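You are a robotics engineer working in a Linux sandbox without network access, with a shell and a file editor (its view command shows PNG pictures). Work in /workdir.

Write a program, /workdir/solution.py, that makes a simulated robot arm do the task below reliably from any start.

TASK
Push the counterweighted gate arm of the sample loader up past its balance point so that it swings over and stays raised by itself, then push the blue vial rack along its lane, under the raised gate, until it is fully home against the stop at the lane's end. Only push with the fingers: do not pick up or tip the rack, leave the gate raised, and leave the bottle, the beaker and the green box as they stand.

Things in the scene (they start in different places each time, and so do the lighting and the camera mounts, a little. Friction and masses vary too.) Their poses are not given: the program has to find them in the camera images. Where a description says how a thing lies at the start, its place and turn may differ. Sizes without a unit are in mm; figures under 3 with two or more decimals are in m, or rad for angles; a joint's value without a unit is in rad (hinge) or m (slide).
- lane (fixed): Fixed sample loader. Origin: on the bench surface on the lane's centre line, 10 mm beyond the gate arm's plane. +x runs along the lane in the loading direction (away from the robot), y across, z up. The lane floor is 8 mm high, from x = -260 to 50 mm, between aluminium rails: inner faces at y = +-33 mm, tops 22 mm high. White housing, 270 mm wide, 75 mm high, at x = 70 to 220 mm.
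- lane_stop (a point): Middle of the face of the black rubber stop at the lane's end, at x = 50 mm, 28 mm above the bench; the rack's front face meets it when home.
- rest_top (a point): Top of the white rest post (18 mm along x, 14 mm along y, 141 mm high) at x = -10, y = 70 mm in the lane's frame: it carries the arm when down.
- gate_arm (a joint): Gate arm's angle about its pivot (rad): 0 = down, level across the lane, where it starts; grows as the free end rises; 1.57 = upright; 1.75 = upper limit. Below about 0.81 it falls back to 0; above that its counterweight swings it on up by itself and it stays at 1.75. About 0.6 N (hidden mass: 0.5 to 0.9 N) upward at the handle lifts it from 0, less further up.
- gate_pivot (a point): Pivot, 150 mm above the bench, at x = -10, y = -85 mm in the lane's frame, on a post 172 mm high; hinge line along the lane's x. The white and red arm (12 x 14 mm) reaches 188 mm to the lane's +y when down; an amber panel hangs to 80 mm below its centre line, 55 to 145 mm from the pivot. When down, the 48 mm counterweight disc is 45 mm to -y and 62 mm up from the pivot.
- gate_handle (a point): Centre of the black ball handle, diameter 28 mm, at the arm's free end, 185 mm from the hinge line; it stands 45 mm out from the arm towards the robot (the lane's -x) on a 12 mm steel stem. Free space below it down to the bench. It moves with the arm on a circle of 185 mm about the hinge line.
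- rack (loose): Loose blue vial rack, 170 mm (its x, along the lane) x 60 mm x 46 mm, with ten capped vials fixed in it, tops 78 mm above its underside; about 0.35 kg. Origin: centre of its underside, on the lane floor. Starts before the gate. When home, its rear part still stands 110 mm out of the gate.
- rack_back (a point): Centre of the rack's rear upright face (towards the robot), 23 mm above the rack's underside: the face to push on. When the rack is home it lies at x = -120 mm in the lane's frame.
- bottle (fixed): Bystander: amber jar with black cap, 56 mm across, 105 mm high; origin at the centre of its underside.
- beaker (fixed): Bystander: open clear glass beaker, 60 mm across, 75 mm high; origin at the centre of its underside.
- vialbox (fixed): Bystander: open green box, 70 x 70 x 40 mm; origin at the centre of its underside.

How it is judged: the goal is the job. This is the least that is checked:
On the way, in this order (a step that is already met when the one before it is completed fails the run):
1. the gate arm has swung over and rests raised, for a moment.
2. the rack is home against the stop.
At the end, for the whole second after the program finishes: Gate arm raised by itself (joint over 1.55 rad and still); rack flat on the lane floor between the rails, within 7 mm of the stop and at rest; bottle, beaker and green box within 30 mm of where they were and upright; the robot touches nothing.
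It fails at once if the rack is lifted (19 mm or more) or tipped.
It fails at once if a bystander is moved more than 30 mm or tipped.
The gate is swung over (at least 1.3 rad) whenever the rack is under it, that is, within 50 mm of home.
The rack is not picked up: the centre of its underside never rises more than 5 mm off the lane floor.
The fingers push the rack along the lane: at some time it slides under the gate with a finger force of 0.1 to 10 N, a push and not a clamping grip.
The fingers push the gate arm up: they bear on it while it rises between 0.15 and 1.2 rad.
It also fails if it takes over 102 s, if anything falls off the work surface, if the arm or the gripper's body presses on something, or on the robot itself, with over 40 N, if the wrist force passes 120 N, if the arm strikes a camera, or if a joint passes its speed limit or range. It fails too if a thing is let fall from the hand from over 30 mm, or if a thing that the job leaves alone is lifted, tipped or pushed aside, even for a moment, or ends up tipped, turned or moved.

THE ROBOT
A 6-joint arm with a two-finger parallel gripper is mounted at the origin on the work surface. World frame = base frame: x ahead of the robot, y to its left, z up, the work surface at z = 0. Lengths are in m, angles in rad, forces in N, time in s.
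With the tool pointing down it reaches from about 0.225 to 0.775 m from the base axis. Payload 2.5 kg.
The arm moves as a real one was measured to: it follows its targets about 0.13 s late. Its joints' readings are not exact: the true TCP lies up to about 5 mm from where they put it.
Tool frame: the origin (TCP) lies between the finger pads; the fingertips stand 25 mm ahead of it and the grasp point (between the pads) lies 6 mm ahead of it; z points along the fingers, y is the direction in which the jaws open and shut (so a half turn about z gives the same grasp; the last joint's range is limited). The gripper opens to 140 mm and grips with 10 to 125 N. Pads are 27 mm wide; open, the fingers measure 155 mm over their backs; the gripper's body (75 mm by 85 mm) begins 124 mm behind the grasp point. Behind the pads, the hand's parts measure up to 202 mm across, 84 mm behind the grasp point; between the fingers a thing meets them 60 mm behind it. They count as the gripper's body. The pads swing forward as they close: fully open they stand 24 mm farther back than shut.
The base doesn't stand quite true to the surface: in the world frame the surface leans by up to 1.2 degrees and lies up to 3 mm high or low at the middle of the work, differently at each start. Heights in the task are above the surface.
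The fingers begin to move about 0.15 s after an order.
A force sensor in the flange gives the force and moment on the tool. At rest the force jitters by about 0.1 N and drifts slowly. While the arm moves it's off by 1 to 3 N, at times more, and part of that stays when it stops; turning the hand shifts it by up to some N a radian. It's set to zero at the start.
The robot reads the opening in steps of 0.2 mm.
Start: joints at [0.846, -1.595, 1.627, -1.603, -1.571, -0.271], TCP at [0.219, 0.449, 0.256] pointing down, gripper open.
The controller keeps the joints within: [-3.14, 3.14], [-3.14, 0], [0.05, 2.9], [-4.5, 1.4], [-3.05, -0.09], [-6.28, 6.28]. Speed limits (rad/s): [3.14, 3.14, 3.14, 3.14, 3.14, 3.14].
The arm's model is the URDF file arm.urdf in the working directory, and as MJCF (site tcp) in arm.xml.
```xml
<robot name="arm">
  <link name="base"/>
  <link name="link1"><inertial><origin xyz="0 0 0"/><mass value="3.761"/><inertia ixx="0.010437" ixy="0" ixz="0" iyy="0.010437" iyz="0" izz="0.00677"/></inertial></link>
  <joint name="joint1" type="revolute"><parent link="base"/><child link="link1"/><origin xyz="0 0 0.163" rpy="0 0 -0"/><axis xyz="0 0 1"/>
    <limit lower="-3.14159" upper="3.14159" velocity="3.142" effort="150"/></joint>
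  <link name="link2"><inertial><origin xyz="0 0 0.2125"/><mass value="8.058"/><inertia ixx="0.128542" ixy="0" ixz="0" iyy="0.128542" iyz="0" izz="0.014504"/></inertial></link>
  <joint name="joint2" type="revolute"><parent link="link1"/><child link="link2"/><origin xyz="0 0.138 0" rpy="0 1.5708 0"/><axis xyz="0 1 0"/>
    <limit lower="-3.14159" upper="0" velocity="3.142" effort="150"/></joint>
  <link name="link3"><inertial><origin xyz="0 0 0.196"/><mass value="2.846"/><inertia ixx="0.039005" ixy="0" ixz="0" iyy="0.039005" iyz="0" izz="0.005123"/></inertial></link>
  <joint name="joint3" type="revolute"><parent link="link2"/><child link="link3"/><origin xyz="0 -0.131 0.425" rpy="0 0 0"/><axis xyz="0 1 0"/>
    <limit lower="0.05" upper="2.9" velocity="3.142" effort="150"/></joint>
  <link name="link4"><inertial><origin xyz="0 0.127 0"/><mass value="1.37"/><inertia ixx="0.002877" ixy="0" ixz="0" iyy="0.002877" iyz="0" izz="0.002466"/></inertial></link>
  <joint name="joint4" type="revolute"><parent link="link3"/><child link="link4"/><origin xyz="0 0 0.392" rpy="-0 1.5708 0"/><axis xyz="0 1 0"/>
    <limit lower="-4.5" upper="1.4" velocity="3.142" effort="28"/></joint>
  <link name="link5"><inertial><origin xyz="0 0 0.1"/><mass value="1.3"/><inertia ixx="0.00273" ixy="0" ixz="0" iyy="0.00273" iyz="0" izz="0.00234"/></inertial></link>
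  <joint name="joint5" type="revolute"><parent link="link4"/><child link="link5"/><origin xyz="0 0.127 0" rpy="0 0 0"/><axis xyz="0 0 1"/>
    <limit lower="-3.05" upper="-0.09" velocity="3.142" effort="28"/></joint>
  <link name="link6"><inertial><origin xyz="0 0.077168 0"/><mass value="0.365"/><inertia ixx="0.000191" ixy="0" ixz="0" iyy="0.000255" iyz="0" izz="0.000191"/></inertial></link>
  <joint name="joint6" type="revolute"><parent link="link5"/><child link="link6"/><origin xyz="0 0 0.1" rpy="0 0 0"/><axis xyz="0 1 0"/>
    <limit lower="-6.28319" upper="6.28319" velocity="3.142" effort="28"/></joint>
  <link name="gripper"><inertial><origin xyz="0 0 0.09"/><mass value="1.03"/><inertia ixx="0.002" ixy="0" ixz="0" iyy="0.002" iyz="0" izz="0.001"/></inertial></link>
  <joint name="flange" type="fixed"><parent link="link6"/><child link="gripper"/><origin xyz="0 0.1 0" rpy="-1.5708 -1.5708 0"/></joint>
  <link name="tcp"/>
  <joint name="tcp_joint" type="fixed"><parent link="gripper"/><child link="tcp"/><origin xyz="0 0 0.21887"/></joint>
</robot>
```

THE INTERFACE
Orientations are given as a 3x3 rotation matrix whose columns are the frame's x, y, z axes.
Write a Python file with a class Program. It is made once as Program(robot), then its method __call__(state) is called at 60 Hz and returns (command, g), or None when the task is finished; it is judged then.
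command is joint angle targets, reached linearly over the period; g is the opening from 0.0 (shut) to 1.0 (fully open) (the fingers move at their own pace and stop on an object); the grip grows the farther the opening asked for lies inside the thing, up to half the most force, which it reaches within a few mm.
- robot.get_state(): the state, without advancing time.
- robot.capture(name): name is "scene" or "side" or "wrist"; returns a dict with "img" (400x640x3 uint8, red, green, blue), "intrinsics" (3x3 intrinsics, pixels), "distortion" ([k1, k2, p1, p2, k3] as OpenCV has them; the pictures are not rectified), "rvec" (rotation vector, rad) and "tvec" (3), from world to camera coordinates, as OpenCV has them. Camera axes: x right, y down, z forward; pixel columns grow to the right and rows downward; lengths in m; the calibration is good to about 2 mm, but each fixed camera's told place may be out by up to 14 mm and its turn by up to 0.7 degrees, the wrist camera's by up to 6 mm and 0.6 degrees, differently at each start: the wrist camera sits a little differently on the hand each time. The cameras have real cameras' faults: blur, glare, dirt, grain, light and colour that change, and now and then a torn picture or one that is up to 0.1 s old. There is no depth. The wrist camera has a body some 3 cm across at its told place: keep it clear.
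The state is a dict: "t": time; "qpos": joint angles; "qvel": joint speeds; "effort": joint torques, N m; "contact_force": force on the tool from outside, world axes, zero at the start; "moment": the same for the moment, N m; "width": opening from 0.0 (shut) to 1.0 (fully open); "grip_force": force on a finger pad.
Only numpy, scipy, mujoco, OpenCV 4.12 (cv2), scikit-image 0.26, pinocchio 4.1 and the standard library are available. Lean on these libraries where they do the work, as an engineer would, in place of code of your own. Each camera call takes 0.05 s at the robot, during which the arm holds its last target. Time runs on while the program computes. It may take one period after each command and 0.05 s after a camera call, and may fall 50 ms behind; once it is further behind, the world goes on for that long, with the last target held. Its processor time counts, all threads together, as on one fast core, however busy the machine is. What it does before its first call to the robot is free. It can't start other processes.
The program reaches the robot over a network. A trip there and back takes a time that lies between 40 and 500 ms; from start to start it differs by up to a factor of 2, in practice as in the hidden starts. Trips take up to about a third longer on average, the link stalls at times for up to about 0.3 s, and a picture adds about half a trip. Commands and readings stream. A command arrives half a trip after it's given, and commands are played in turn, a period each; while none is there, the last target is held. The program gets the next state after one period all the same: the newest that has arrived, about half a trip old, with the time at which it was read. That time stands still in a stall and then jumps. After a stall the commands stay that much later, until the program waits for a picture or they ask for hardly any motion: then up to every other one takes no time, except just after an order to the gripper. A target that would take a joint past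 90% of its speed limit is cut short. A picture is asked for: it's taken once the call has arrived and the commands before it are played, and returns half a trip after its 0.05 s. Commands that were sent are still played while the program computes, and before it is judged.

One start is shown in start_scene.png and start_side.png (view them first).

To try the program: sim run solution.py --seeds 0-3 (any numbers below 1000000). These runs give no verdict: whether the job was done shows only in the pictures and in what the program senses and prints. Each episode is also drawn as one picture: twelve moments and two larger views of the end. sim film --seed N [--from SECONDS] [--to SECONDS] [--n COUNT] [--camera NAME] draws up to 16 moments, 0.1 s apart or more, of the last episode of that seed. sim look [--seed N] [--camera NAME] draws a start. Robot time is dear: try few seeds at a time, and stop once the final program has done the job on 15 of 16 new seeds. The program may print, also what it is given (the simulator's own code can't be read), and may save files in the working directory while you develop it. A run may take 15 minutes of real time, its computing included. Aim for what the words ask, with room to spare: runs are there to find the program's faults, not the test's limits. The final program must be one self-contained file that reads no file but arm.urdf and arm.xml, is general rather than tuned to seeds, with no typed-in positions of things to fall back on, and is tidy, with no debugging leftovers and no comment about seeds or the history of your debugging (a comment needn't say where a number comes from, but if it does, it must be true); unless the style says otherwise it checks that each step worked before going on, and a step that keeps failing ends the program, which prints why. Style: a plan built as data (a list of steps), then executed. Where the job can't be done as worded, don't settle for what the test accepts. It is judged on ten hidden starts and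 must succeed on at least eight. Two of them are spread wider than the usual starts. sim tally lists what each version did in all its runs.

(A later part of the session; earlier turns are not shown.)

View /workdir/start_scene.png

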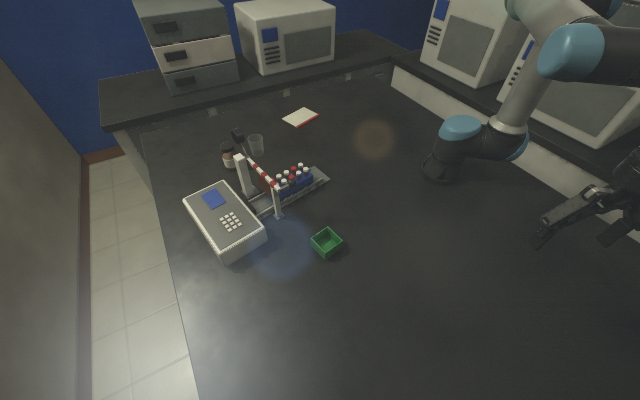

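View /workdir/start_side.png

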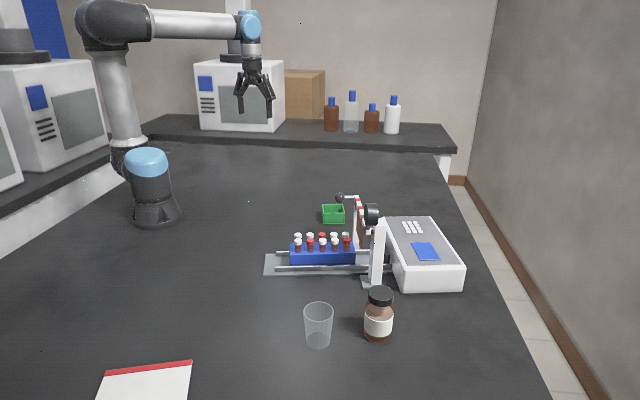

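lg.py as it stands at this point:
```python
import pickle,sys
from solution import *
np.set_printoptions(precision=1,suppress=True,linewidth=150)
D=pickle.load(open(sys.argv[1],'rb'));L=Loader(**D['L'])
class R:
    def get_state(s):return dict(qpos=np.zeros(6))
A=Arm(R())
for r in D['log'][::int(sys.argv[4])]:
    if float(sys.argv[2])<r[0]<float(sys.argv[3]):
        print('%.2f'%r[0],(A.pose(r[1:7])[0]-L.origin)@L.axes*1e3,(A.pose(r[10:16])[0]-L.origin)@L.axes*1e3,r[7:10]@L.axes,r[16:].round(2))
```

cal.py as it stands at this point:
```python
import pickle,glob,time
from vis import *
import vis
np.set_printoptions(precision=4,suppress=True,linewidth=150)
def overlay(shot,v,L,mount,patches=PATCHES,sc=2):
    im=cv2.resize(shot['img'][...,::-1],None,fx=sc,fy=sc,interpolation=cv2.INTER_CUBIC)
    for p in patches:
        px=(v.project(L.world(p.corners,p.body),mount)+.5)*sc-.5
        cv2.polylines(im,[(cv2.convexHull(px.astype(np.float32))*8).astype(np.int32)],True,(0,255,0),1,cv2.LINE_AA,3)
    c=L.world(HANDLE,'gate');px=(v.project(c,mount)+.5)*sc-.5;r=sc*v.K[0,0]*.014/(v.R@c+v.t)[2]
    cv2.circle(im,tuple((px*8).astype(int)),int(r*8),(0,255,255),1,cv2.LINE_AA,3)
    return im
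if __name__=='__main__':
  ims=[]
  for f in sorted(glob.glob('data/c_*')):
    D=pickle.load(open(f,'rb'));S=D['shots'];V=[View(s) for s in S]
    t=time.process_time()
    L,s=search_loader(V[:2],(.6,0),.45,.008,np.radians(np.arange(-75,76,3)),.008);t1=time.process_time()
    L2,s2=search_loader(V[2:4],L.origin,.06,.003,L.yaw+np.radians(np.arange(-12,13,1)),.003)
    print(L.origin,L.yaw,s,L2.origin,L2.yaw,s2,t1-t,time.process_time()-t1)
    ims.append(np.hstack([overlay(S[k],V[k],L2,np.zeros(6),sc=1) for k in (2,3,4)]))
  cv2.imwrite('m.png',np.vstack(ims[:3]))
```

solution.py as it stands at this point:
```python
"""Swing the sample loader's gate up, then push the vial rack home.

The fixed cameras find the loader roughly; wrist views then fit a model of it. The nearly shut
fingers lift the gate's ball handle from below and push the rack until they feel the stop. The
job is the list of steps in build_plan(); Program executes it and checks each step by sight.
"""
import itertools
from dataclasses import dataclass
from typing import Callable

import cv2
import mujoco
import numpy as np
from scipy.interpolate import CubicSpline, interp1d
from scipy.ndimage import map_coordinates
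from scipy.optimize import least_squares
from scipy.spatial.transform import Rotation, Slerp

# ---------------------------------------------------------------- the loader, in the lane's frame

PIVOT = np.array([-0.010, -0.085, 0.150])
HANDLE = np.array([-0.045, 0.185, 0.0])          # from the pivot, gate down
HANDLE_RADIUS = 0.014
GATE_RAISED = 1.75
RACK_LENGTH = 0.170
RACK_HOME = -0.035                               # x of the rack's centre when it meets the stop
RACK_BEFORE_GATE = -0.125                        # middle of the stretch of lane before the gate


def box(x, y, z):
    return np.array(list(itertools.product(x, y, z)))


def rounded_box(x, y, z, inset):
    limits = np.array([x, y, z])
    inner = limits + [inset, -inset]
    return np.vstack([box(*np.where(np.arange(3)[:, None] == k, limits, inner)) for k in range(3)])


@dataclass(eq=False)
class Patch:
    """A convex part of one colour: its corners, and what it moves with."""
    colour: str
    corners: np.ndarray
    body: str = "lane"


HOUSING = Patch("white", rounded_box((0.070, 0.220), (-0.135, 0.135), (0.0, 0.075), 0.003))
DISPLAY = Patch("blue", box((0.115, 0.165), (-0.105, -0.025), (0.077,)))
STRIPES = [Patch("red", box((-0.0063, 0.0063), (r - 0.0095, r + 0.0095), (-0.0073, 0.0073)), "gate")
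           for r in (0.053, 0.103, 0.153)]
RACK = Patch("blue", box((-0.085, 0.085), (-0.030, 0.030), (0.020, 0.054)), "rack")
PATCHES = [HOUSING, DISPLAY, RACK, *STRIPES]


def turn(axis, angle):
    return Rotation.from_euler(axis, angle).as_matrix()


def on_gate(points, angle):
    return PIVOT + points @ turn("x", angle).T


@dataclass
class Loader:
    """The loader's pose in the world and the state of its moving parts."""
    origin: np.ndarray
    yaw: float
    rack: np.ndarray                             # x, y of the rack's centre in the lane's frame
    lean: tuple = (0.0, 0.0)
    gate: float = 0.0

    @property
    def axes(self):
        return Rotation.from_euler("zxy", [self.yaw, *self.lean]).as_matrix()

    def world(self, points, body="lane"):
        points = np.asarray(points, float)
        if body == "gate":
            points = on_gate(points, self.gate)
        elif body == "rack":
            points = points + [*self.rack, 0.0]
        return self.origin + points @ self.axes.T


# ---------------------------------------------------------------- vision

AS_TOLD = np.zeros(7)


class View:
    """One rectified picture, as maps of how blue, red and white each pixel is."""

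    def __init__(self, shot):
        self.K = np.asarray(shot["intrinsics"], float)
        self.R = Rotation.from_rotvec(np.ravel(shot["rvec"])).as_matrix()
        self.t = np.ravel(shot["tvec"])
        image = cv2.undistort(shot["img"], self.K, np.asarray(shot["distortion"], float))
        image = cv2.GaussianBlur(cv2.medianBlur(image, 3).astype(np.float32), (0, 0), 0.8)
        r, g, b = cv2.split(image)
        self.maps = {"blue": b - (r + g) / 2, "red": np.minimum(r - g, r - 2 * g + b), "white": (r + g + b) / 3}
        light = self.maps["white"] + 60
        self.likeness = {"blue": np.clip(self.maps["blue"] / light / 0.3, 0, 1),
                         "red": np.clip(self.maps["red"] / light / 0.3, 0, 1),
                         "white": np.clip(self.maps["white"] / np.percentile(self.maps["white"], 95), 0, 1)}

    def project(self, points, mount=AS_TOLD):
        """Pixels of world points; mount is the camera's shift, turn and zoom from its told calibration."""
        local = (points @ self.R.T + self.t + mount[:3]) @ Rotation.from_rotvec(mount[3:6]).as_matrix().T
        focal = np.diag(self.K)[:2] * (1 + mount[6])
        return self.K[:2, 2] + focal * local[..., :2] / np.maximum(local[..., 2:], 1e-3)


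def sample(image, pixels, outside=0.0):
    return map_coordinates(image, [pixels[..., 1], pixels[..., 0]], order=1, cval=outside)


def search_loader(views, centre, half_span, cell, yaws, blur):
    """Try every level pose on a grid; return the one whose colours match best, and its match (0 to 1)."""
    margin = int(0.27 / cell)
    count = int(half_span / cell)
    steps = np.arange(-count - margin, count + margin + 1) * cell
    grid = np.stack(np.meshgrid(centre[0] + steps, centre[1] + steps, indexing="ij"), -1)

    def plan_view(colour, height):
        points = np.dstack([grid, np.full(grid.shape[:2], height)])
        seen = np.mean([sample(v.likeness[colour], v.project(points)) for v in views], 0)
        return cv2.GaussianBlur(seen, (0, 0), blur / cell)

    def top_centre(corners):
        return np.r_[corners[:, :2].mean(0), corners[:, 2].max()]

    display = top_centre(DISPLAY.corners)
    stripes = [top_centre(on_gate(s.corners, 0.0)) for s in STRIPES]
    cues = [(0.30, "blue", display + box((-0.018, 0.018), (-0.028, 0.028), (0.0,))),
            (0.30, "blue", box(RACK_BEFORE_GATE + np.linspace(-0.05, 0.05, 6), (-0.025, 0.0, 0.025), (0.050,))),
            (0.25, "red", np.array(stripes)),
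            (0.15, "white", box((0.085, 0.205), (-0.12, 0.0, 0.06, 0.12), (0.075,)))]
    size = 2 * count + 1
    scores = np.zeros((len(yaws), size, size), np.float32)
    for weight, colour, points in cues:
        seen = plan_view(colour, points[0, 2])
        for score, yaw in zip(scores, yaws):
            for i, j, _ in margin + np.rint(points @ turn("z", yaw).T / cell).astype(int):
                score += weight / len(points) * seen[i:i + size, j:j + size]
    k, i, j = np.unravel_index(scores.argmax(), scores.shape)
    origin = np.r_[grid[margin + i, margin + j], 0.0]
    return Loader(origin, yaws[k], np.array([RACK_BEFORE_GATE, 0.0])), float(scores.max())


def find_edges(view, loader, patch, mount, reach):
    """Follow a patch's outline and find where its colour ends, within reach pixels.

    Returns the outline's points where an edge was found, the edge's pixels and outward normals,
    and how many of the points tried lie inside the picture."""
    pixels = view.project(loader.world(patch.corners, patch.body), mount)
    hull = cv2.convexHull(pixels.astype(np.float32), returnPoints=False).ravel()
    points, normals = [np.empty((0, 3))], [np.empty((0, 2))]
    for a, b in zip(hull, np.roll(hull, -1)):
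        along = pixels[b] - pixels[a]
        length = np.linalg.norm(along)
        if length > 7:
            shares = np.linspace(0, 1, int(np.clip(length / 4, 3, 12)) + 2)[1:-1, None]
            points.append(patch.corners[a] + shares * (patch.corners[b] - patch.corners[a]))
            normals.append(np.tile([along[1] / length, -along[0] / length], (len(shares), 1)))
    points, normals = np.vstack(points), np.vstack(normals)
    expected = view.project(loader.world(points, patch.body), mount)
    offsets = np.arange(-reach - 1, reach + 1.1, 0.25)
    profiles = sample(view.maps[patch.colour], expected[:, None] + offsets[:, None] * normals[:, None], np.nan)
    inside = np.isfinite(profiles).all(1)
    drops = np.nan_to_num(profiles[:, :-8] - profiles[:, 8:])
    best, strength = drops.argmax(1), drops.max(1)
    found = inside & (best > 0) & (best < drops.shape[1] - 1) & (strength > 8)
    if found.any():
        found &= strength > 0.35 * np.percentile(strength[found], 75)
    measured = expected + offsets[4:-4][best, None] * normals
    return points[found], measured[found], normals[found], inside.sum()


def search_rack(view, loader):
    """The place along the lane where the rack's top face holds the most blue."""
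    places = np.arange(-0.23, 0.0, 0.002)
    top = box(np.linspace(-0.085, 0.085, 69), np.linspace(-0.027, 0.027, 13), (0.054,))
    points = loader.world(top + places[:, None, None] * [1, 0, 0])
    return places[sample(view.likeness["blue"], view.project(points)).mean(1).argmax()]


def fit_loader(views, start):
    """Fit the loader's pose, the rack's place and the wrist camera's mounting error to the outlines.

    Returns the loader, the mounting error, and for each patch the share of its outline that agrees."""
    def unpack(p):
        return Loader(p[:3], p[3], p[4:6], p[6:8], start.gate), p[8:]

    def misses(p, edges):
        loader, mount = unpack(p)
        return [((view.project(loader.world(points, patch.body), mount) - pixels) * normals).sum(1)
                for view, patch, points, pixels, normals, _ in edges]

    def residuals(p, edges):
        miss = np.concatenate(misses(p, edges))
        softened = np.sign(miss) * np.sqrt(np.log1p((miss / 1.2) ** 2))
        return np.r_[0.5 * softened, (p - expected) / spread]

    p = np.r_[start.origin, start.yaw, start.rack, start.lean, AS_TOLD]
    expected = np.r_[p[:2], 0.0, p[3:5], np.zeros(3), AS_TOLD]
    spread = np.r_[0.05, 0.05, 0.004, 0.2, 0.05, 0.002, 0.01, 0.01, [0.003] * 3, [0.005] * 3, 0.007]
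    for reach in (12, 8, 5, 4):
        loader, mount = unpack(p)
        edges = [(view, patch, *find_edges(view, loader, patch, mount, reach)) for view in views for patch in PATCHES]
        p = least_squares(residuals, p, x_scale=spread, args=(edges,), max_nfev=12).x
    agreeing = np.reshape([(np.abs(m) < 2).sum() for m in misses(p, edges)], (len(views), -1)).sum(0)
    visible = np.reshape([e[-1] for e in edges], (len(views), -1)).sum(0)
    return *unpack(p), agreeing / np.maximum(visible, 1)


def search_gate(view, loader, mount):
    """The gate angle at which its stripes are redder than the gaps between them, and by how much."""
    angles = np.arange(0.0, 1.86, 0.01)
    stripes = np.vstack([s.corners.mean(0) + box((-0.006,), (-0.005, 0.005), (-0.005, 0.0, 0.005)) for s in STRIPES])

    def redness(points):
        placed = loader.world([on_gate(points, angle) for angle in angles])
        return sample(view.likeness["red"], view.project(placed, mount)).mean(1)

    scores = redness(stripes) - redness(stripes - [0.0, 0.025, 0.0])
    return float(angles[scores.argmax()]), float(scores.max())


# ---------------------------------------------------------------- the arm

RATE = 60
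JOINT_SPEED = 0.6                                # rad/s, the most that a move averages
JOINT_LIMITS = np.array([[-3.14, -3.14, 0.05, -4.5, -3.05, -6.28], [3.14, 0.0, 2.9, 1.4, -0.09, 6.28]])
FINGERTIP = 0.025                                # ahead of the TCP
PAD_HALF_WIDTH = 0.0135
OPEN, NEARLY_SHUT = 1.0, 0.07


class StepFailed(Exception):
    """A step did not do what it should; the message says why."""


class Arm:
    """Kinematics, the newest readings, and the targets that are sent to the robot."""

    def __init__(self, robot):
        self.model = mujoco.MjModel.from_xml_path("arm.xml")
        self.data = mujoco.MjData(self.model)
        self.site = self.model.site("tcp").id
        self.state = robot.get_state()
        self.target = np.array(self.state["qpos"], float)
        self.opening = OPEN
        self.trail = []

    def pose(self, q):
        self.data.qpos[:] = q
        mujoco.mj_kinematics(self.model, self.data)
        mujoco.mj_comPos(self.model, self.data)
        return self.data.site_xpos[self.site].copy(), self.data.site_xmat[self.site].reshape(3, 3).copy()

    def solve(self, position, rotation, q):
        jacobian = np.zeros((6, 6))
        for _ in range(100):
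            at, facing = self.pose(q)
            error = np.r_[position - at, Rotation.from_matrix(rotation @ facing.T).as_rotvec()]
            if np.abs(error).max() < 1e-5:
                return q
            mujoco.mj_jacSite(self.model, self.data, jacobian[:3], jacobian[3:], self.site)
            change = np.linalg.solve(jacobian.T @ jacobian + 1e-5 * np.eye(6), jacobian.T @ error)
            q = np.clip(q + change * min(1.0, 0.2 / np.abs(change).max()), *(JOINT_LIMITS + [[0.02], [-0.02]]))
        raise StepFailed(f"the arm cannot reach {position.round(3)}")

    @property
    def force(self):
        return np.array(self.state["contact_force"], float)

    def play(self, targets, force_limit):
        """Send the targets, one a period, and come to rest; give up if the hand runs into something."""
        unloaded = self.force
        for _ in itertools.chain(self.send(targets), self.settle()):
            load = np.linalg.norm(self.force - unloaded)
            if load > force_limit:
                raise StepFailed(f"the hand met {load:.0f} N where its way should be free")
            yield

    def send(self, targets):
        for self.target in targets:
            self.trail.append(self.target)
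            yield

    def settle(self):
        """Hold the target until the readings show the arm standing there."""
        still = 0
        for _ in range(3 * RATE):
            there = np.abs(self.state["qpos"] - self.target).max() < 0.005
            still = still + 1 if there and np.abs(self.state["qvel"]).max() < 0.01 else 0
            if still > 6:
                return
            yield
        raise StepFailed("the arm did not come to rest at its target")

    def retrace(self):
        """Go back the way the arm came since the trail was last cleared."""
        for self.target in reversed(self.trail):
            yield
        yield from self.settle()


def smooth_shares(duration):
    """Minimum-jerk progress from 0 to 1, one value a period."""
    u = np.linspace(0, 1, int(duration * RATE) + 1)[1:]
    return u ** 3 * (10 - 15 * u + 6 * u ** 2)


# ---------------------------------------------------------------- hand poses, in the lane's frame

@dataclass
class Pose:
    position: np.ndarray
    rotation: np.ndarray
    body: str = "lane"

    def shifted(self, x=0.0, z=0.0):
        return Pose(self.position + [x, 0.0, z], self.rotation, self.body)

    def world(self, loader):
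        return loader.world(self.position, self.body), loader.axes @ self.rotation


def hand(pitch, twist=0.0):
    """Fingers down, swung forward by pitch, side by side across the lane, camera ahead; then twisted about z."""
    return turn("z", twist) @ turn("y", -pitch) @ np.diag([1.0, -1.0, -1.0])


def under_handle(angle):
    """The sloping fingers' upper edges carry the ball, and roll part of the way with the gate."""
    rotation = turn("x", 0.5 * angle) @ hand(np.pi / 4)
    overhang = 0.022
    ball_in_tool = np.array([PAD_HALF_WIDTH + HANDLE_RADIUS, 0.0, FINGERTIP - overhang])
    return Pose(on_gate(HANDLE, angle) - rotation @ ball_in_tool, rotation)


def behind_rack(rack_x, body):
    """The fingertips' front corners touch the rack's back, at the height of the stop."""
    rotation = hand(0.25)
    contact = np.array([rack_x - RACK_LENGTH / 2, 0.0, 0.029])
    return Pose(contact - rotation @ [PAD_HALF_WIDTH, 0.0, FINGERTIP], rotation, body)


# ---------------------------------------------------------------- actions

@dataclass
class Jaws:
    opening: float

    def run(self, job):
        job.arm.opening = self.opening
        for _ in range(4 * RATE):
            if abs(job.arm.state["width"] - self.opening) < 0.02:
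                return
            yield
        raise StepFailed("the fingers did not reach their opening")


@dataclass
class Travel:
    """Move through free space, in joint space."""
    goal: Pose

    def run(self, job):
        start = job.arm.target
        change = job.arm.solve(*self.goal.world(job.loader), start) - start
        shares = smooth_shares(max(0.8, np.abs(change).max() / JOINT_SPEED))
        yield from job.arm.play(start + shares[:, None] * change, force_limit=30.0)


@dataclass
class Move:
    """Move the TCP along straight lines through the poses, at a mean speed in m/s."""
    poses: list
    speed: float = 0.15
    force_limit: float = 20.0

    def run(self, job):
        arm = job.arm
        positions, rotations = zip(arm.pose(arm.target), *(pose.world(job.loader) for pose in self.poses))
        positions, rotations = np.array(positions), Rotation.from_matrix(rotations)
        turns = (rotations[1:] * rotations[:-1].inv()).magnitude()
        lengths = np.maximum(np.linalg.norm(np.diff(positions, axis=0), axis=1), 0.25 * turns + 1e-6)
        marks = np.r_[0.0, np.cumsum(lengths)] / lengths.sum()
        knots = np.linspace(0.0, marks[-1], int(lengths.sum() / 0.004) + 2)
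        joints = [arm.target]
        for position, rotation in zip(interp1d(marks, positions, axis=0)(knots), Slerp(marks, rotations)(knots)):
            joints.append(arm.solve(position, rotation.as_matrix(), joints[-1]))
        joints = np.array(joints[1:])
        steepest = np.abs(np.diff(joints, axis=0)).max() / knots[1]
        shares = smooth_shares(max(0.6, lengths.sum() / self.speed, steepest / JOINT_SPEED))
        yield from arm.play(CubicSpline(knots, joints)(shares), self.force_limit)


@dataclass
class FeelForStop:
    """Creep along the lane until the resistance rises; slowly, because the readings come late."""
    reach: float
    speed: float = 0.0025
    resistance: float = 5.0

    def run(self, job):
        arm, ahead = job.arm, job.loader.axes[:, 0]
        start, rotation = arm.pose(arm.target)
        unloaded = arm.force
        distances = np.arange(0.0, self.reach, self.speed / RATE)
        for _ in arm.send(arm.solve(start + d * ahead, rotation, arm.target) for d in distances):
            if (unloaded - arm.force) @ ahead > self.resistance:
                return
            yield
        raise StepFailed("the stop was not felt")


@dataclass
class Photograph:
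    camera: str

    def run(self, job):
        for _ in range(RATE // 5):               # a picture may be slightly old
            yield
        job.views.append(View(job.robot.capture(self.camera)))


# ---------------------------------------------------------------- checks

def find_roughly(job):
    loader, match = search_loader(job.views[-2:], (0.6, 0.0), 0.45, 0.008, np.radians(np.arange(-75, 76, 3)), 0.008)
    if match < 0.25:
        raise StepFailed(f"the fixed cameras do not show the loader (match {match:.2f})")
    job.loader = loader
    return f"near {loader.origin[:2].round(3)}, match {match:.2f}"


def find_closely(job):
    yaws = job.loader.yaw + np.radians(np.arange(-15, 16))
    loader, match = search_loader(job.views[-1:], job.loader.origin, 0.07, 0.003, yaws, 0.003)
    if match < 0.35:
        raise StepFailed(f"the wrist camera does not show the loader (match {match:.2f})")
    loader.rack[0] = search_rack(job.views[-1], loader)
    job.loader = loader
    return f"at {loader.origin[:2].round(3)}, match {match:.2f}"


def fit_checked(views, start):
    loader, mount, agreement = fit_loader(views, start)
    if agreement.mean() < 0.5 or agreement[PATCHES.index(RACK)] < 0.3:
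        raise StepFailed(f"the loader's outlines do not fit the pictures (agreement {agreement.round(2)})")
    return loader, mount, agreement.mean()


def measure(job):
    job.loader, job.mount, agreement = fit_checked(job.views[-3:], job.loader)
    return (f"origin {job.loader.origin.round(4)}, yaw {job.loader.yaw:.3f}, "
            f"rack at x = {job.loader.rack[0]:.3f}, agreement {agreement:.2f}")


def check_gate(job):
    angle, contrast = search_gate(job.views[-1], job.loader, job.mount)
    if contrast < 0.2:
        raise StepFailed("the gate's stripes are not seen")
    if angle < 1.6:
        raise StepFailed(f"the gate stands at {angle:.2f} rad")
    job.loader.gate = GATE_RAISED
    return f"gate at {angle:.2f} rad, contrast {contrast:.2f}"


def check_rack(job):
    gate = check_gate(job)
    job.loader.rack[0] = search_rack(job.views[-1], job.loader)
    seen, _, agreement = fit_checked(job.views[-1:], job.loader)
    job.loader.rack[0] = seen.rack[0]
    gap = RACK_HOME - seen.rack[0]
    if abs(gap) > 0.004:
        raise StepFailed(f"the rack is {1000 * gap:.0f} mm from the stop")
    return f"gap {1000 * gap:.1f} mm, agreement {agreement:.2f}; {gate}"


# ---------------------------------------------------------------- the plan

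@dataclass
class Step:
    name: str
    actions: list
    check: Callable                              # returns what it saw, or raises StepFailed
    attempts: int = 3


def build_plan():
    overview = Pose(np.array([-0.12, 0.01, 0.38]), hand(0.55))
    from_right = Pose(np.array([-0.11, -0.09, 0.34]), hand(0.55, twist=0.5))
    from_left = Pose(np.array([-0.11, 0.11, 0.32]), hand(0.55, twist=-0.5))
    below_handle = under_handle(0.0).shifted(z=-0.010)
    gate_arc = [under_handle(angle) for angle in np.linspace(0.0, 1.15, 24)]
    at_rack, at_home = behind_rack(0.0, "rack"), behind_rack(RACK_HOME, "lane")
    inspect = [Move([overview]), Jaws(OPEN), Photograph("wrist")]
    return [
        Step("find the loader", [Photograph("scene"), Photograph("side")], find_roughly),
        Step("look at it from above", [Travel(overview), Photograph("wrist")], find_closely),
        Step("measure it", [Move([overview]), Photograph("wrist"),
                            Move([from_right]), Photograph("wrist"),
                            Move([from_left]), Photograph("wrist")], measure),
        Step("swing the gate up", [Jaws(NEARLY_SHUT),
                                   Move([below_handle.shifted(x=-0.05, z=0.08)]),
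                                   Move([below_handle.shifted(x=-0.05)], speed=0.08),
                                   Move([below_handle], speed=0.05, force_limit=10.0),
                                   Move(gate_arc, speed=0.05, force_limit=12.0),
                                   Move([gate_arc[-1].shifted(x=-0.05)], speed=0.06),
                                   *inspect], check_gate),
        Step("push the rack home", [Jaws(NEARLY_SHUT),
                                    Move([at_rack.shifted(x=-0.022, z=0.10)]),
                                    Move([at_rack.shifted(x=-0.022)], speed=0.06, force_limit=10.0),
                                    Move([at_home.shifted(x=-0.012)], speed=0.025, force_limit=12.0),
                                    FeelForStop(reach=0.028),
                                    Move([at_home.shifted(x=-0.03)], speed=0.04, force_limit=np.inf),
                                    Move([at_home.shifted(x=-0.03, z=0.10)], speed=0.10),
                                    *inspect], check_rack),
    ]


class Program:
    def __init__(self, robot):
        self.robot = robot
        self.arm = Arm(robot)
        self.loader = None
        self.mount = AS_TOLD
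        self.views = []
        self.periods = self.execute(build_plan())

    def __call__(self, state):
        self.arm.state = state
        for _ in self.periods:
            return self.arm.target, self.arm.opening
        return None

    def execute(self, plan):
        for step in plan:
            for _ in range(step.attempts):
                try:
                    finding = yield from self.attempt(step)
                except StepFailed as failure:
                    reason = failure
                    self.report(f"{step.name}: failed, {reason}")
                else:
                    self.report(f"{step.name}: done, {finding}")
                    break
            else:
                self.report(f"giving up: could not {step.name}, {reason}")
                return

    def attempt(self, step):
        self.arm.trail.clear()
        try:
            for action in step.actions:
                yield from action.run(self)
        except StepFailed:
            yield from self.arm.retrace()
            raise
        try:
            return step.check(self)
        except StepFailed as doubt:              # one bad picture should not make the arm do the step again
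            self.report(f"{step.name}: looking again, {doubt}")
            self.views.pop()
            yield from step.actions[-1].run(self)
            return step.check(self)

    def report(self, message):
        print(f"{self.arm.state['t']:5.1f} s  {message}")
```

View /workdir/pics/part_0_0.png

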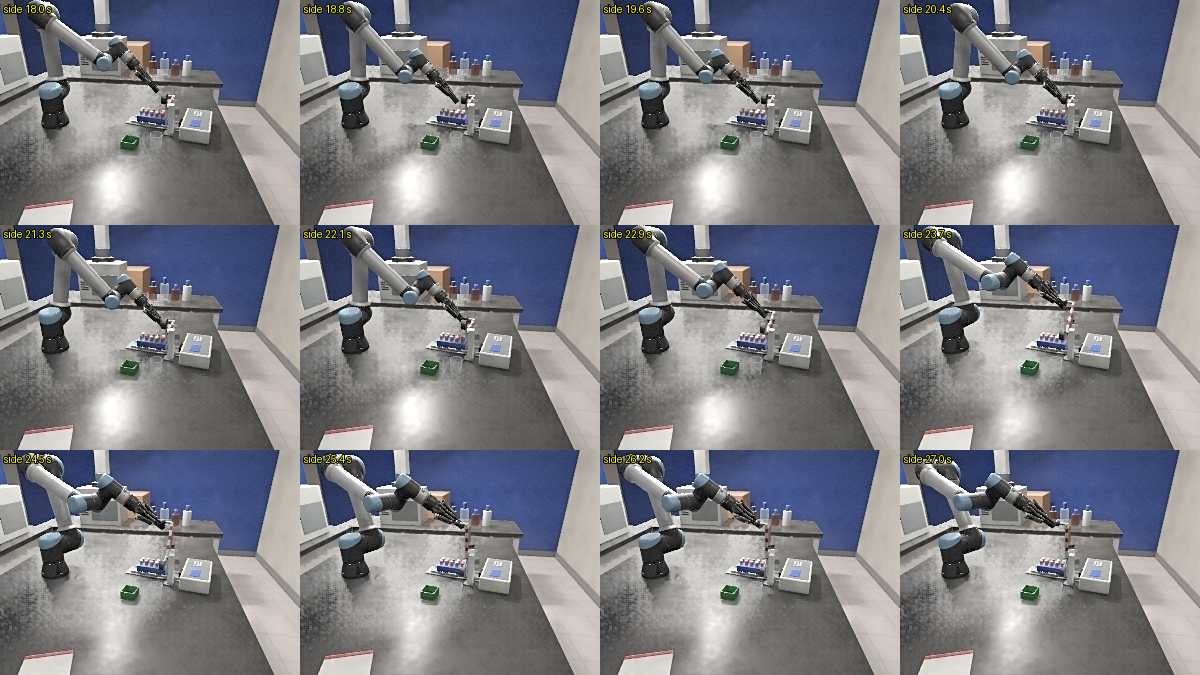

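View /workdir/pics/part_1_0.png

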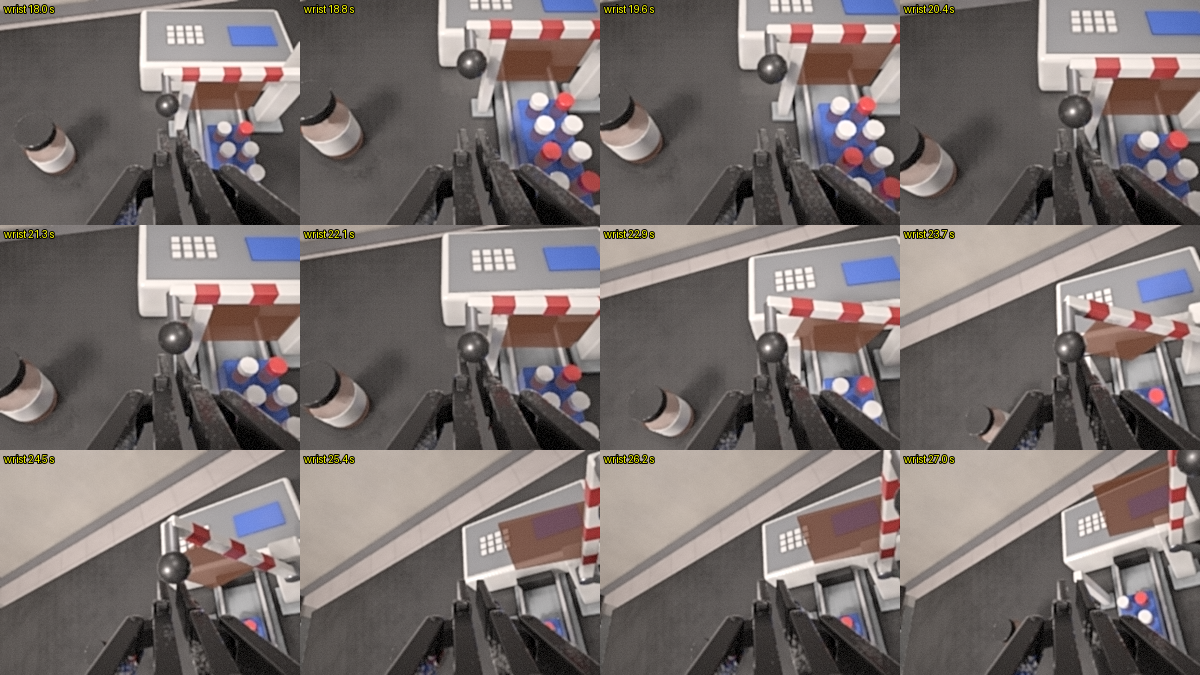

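```bash
cd /workdir; python - <<'E'
s=open('solution.py').read()
s=s.replace("speed: float = 0.0025","speed: float = 0.0014").replace("resistance: float = 5.0","resistance: float = 4.0")
s=s.replace("at_home.shifted(x=-0.012)","at_home.shifted(x=-0.008)").replace("reach=0.028","reach=0.020")
s=s.replace('''            self.trail.append(self.target)
            yield
''','''            if np.abs(self.target - self.trail[-1]).max() > 0.001:
                self.trail.append(self.target)
            yield
''').replace("self.trail = []","self.trail = [self.target]").replace("self.arm.trail.clear()","self.arm.trail = [self.arm.target]").replace("since the trail was last cleared.","to the start of its trail.")
a=s.index("    def execute(self");b=s.index("    def attempt(self")
s=s[:a]+'''    def execute(self, plan):
        for step in plan:
            for attempts_left in reversed(range(step.attempts)):
                began = self.arm.state["t"]
                try:
                    finding = yield from self.attempt(step)
                except StepFailed as failure:
                    self.report(f"{step.name}: failed, {failure}")
                    now = self.arm.state["t"]
                    if not attempts_left or now + (now - began) > TIME_LIMIT:
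                        self.report(f"giving up: no {'time' if attempts_left else 'attempts'} left to {step.name}")
                        return
                else:
                    self.report(f"{step.name}: done, {finding}")
                    break

'''+s[b:]
s=s.replace("@dataclass\nclass Step:","TIME_LIMIT = 100.0\n\n\n@dataclass\nclass Step:")
open('solution.py','w').write(s)
E
cat solution.py wrap.txt > dev.py; sim run dev.py --seeds 1-4
```

```text
seed 1: ran (99.66 s, 1.45 s of it while the program computed)
  peaks (forces smoothed over 0.04 s; joint_speed as a share of its limit): {'wrist_N': 12.69, 'joint_speed': 0.36}
  printed:
      0.8 s  find the loader: done, near [ 0.68  -0.032], match 0.50
      4.4 s  look at it from above: done, at [0.668 0.001], match 0.92
     13.3 s  measure it: done, origin [ 0.6724 -0.0035 -0.0009], yaw 0.180, rack at x = -0.123, agreement 0.79
     30.1 s  swing the gate up: done, gate at 1.76 rad, contrast 0.96
     53.3 s  push the rack home: looking again, the rack is 21 mm from the stop
     54.2 s  push the rack home: failed, the rack is 22 mm from the stop
     74.8 s  push the rack home: looking again, the rack is 21 mm from the stop
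     75.8 s  push the rack home: failed, the rack is 22 mm from the stop
     96.5 s  push the rack home: looking again, the rack is 22 mm from the stop
     97.3 s  push the rack home: failed, the rack is 21 mm from the stop
     97.3 s  giving up: no attempts left to push the rack home
    data/r_0.672_-0.003.pkl Loader(origin=array([ 0.67241678, -0.00349482, -0.00086263]), yaw=np.float64(0.1796069775735719), rack=array([-0.05649049, -0.00063348]), lean=array([-0.00594551,  0.00604944]), gate=1.75) [-0.0039  0.0005  0.0003 -0.0049 -0.002  -0.0027 -0.0014]
seed 2: ran (56.75 s, 0.63 s of it while the program computed)
  peaks (forces smoothed over 0.04 s; joint_speed as a share of its limit): {'wrist_N': 14.2, 'joint_speed': 0.35}
  printed:
      0.9 s  find the loader: done, near [0.648 0.064], match 0.45
      4.0 s  look at it from above: done, at [0.654 0.052], match 0.86
     13.4 s  measure it: done, origin [ 6.588e-01  5.320e-02 -5.000e-04], yaw -0.169, rack at x = -0.118, agreement 0.71
     31.2 s  swing the gate up: done, gate at 1.75 rad, contrast 0.90
     54.5 s  push the rack home: done, gap -0.4 mm, agreement 0.64; gate at 1.75 rad, contrast 0.90
    data/r_0.659_0.053.pkl Loader(origin=array([ 6.58799858e-01,  5.31861734e-02, -5.08084678e-04]), yaw=np.float64(-0.16886287158351948), rack=array([-0.03456264,  0.00055386]), lean=array([ 0.00754979, -0.00949741]), gate=1.75) [ 0.0022  0.0016 -0.0002 -0.0028  0.0017  0.0008  0.0016]
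seed 3: ran (57.19 s, 0.62 s of it while the program computed)
  peaks (forces smoothed over 0.04 s; joint_speed as a share of its limit): {'wrist_N': 15.03, 'joint_speed': 0.36}
  printed:
      0.8 s  find the loader: done, near [ 0.616 -0.136], match 0.51
      4.8 s  look at it from above: done, at [ 0.613 -0.151], match 0.90
     14.3 s  measure it: done, origin [ 6.165e-01 -1.525e-01  4.000e-04], yaw 0.034, rack at x = -0.128, agreement 0.68
     31.6 s  swing the gate up: done, gate at 1.76 rad, contrast 0.95
     55.0 s  push the rack home: done, gap -0.5 mm, agreement 0.67; gate at 1.76 rad, contrast 0.97
    data/r_0.617_-0.153.pkl Loader(origin=array([ 6.16501993e-01, -1.52523151e-01,  3.66904917e-04]), yaw=np.float64(0.03393342720939505), rack=array([-0.03451419,  0.0001651 ]), lean=array([ 0.00086992, -0.01964661]), gate=1.75) [-0.0008  0.0007 -0.0004 -0.0014 -0.0019 -0.0003  0.0022]
seed 4: ran (52.77 s, 0.64 s of it while the program computed)
  peaks (forces smoothed over 0.04 s; joint_speed as a share of its limit): {'wrist_N': 13.04, 'joint_speed': 0.36}
  printed:
      0.7 s  find the loader: done, near [ 0.68  -0.008], match 0.67
      3.7 s  look at it from above: done, at [0.692 0.001], match 0.88
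     12.3 s  measure it: done, origin [ 6.898e-01 -7.000e-04  3.000e-04], yaw -0.165, rack at x = -0.117, agreement 0.76
     28.5 s  swing the gate up: done, gate at 1.76 rad, contrast 0.92
     50.8 s  push the rack home: done, gap 0.1 mm, agreement 0.68; gate at 1.75 rad, contrast 0.92
    data/r_0.690_-0.001.pkl Loader(origin=array([ 6.89765387e-01, -7.09632847e-04,  3.33137259e-04]), yaw=np.float64(-0.1650709835084227), rack=array([-0.03510504, -0.00061669]), lean=array([-0.00719792,  0.00613433]), gate=1.75) [-0.001  -0.0023  0.0005 -0.0007  0.0013 -0.0019 -0.0021]
seed 1 drawn, picture: /workdir/pics/film_14_1.png
seed 2 drawn, picture: /workdir/pics/film_14_2.png
seed 3 drawn, picture: /workdir/pics/film_14_3.png
seed 4 drawn, picture: /workdir/pics/film_14_4.png
4 run
```

View /workdir/pics/film_14_1.png

```bash
cd /workdir; python lg.py data/r_0.672_-0.003.pkl 35 49 20; cat > dbg.py <<'E'
import pickle,glob,sys
from solution import *
from cal import overlay
ims=[]
for f in sorted(glob.glob('data/r_*')):
    D=pickle.load(open(f,'rb'));L=Loader(**D['L']);s=D['shots'][-1];v=View(s)
    print(f,search_rack(v,L),L.rack)
    b=cv2.cvtColor((v.likeness['blue']*255).astype(np.uint8),cv2.COLOR_GRAY2BGR)
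    ims.append(np.vstack([overlay(s,v,L,D['m'],PATCHES,1)[:,150:500],b[:,150:500]]))
cv2.imwrite('m.png',np.hstack(ims))
E
python dbg.py
```

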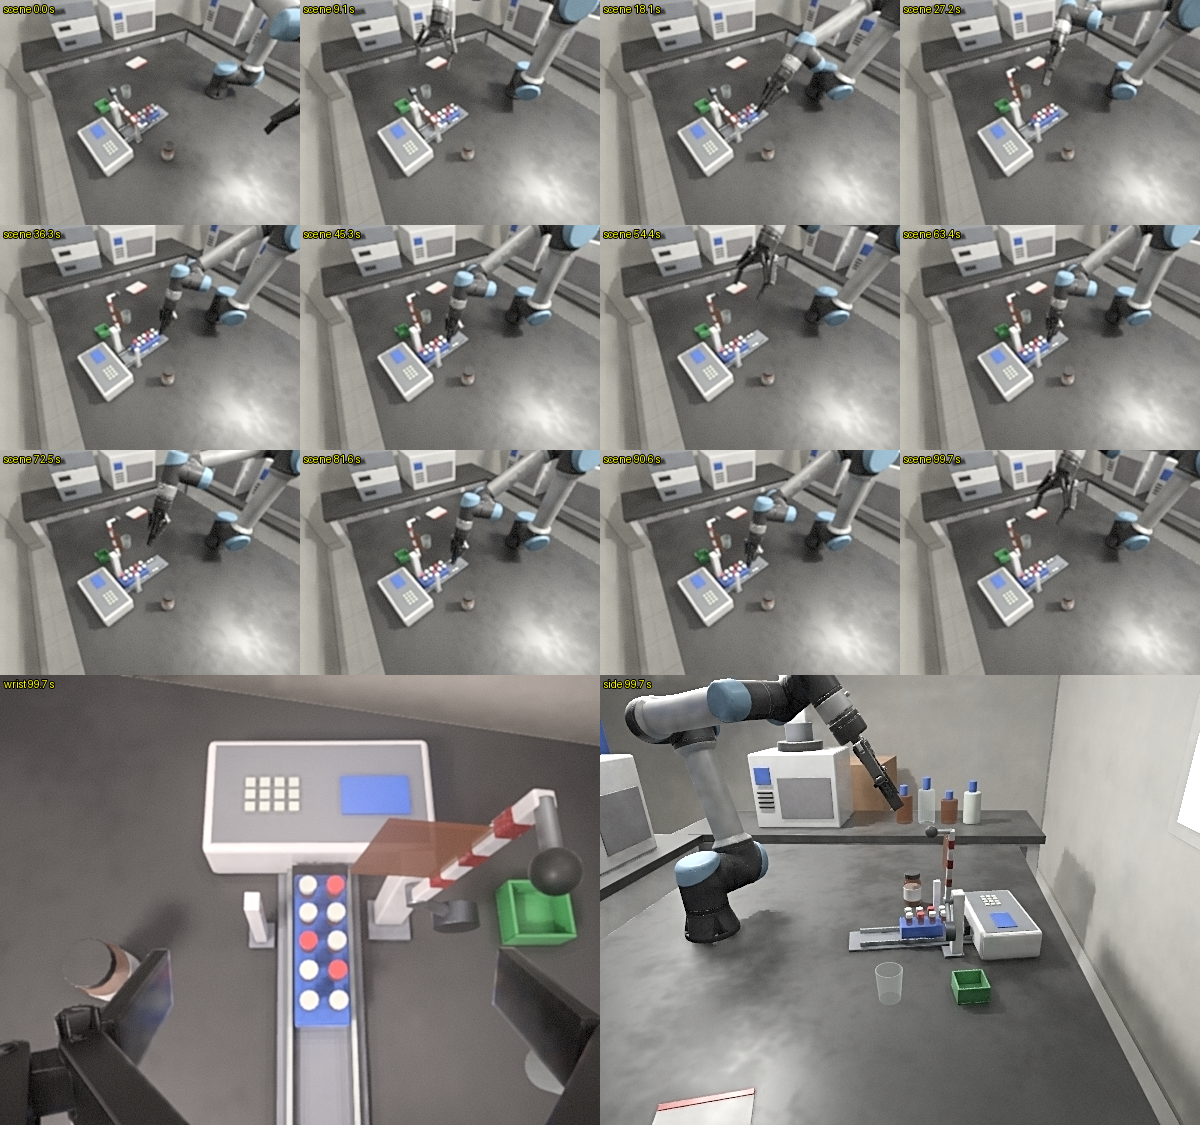

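```text
35.10 [-249.7   -0.7  126. ] [-249.8   -0.6   73.4] [-4.1  0.1  0.6] [0.1 0. ]
35.45 [-249.7   -0.7   90.5] [-249.8   -0.6   52.5] [-4.7  0.7  0.4] [0.1 0. ]
35.78 [-249.8   -0.6   60.7] [-249.8   -0.6   49.9] [-4.5 -0.3  0.1] [0.1 0. ]
36.12 [-249.8   -0.6   50.3] [-249.8   -0.6   49.9] [-4.9  0.2 -0.4] [0.1 0. ]
36.45 [-249.8   -0.6   49.9] [-249.7   -0.6   49.9] [-4.8  0.3 -0. ] [0.1 0. ]
36.77 [-249.8   -0.6   49.9] [-248.1   -0.6   49.9] [-4.6  0.3 -0.2] [0.1 0. ]
37.09 [-249.1   -0.6   49.9] [-243.2   -0.6   49.9] [-4.8 -0.1  0.1] [0.1 0. ]
37.44 [-245.6   -0.6   49.9] [-234.4   -0.5   49.9] [-4.5  0.3 -0.4] [0.1 0. ]
37.76 [-240.    -0.6   49.9] [-222.2   -0.5   49.9] [-4.6 -0.  -0.8] [0.1 0. ]
38.11 [-229.2   -0.5   49.9] [-207.5   -0.4   49.9] [-5.2  0.1 -0.7] [0.1 0. ]
38.43 [-216.2   -0.4   49.8] [-191.9   -0.3   49.9] [-5.9  0.4 -0.2] [0.1 0.4]
38.77 [-201.    -0.3   49.8] [-177.    -0.2   49.9] [-5.6  0.3 -0.2] [0.1 0.4]
39.12 [-184.8   -0.2   49.8] [-164.3   -0.1   49.9] [-5.8  0.5 -0.8] [0.1 0.3]
39.45 [-170.8   -0.1   49.8] [-154.9   -0.    49.9] [-6.1  0.8 -1.3] [0.1 0.3]
39.77 [-160.1   -0.    49.8] [-149.5   -0.    49.9] [-5.2  0.4 -1.2] [0.1 0.3]
40.12 [-152.1   -0.    49.8] [-147.4   -0.    49.9] [-5.7  0.5 -0.9] [0.1 0.3]
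40.45 [-148.7    0.    49.8] [-147.3    0.    49.9] [-5.8  0.4 -1. ] [0.1 0.3]
40.78 [-147.4    0.    49.8] [-147.2    0.    49.9] [-5.4  0.3 -0.9] [0.1 0.3]
41.11 [-147.4    0.    49.8] [-146.7    0.    49.9] [-5.5  0.4 -1.1] [0.1 0.3]
41.44 [-147.1    0.    49.8] [-146.3    0.    49.9] [-5.4  0.3 -0.7] [0.1 0.3]
41.72 [-146.7    0.    49.8] [-145.8    0.    49.9] [-5.7  0.4 -0.8] [0.1 0.3]
42.09 [-146.1    0.    49.8] [-145.3    0.    49.9] [-5.6  0.5 -0.8] [0.1 0.3]
42.45 [-145.7    0.    49.8] [-144.9    0.    49.9] [-5.7  0.3 -0.6] [0.1 0.3]
42.78 [-145.2    0.    49.8] [-144.4    0.    49.9] [-5.7 -0.2 -1.4] [0.1 0.3]
43.12 [-144.7    0.    49.8] [-143.9    0.    49.9] [-6.   0.2 -1.3] [0.1 0.3]
43.42 [-144.3    0.    49.8] [-143.5    0.    49.9] [-5.7  0.3 -1.2] [0.1 0.3]
43.78 [-143.8    0.    49.8] [-143.     0.    49.9] [-5.4  0.3 -1.4] [0.1 0.3]
44.11 [-143.3    0.    49.8] [-142.5    0.    49.9] [-5.5  0.1 -0.9] [0.1 0.3]
44.44 [-142.9    0.    49.8] [-142.1    0.    49.9] [-5.4 -0.  -1.2] [0.1 0.3]
44.78 [-142.4    0.    49.8] [-141.6    0.    49.9] [-5.6 -0.  -1.6] [0.1 0.3]
45.10 [-142.     0.    49.8] [-141.1    0.    49.9] [-5.7 -0.1 -1.6] [0.1 0.3]
45.44 [-141.5    0.    49.8] [-140.7    0.    49.9] [-5.4  0.1 -1.1] [0.1 0.3]
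45.78 [-141.     0.    49.8] [-140.2    0.    49.9] [-5.4 -0.2 -1.4] [0.1 0.3]
46.12 [-140.5    0.    49.8] [-139.7    0.    49.9] [-5.7 -0.  -1.4] [0.1 0.3]
46.43 [-140.1    0.    49.8] [-139.3    0.    49.9] [-6.  -0.1 -1.2] [0.1 0.3]
46.73 [-139.8    0.    49.7] [-138.8    0.    49.9] [-7.4 -0.3 -0.4] [0.1 1.2]
47.11 [-139.6   -0.    49.6] [-145.1    0.    49.9] [-12.3   0.2   3.2] [0.1 3.8]
47.45 [-139.9   -0.1   49.7] [-166.9    0.    49.9] [-6.6 -0.6 -0.5] [0.1 0.8]
47.78 [-155.7   -0.    49.9] [-169.3    0.    49.9] [-4.3  0.7 -0.1] [0.1 0. ]
48.12 [-168.8   -0.    49.9] [-169.3    0.    49.9] [-4.1 -0.  -0.2] [0.1 0. ]
48.45 [-169.3   -0.    49.9] [-169.3    0.    57. ] [-3.8 -0.1 -0.3] [0.1 0. ]
48.75 [-169.3    0.    50.4] [-169.3    0.   109.2] [-3.7  0.1 -0.6] [0.1 0. ]
data/r_0.617_-0.153.pkl -0.03799999999999984 [-0.0345  0.0002]
data/r_0.659_0.053.pkl -0.03999999999999984 [-0.0346  0.0006]
data/r_0.671_0.047.pkl -0.03999999999999984 [-0.0336  0.0007]
data/r_0.672_-0.003.pkl -0.05799999999999986 [-0.0565 -0.0006]
data/r_0.690_-0.001.pkl -0.03599999999999984 [-0.0351 -0.0006]
```

View /workdir/m.png

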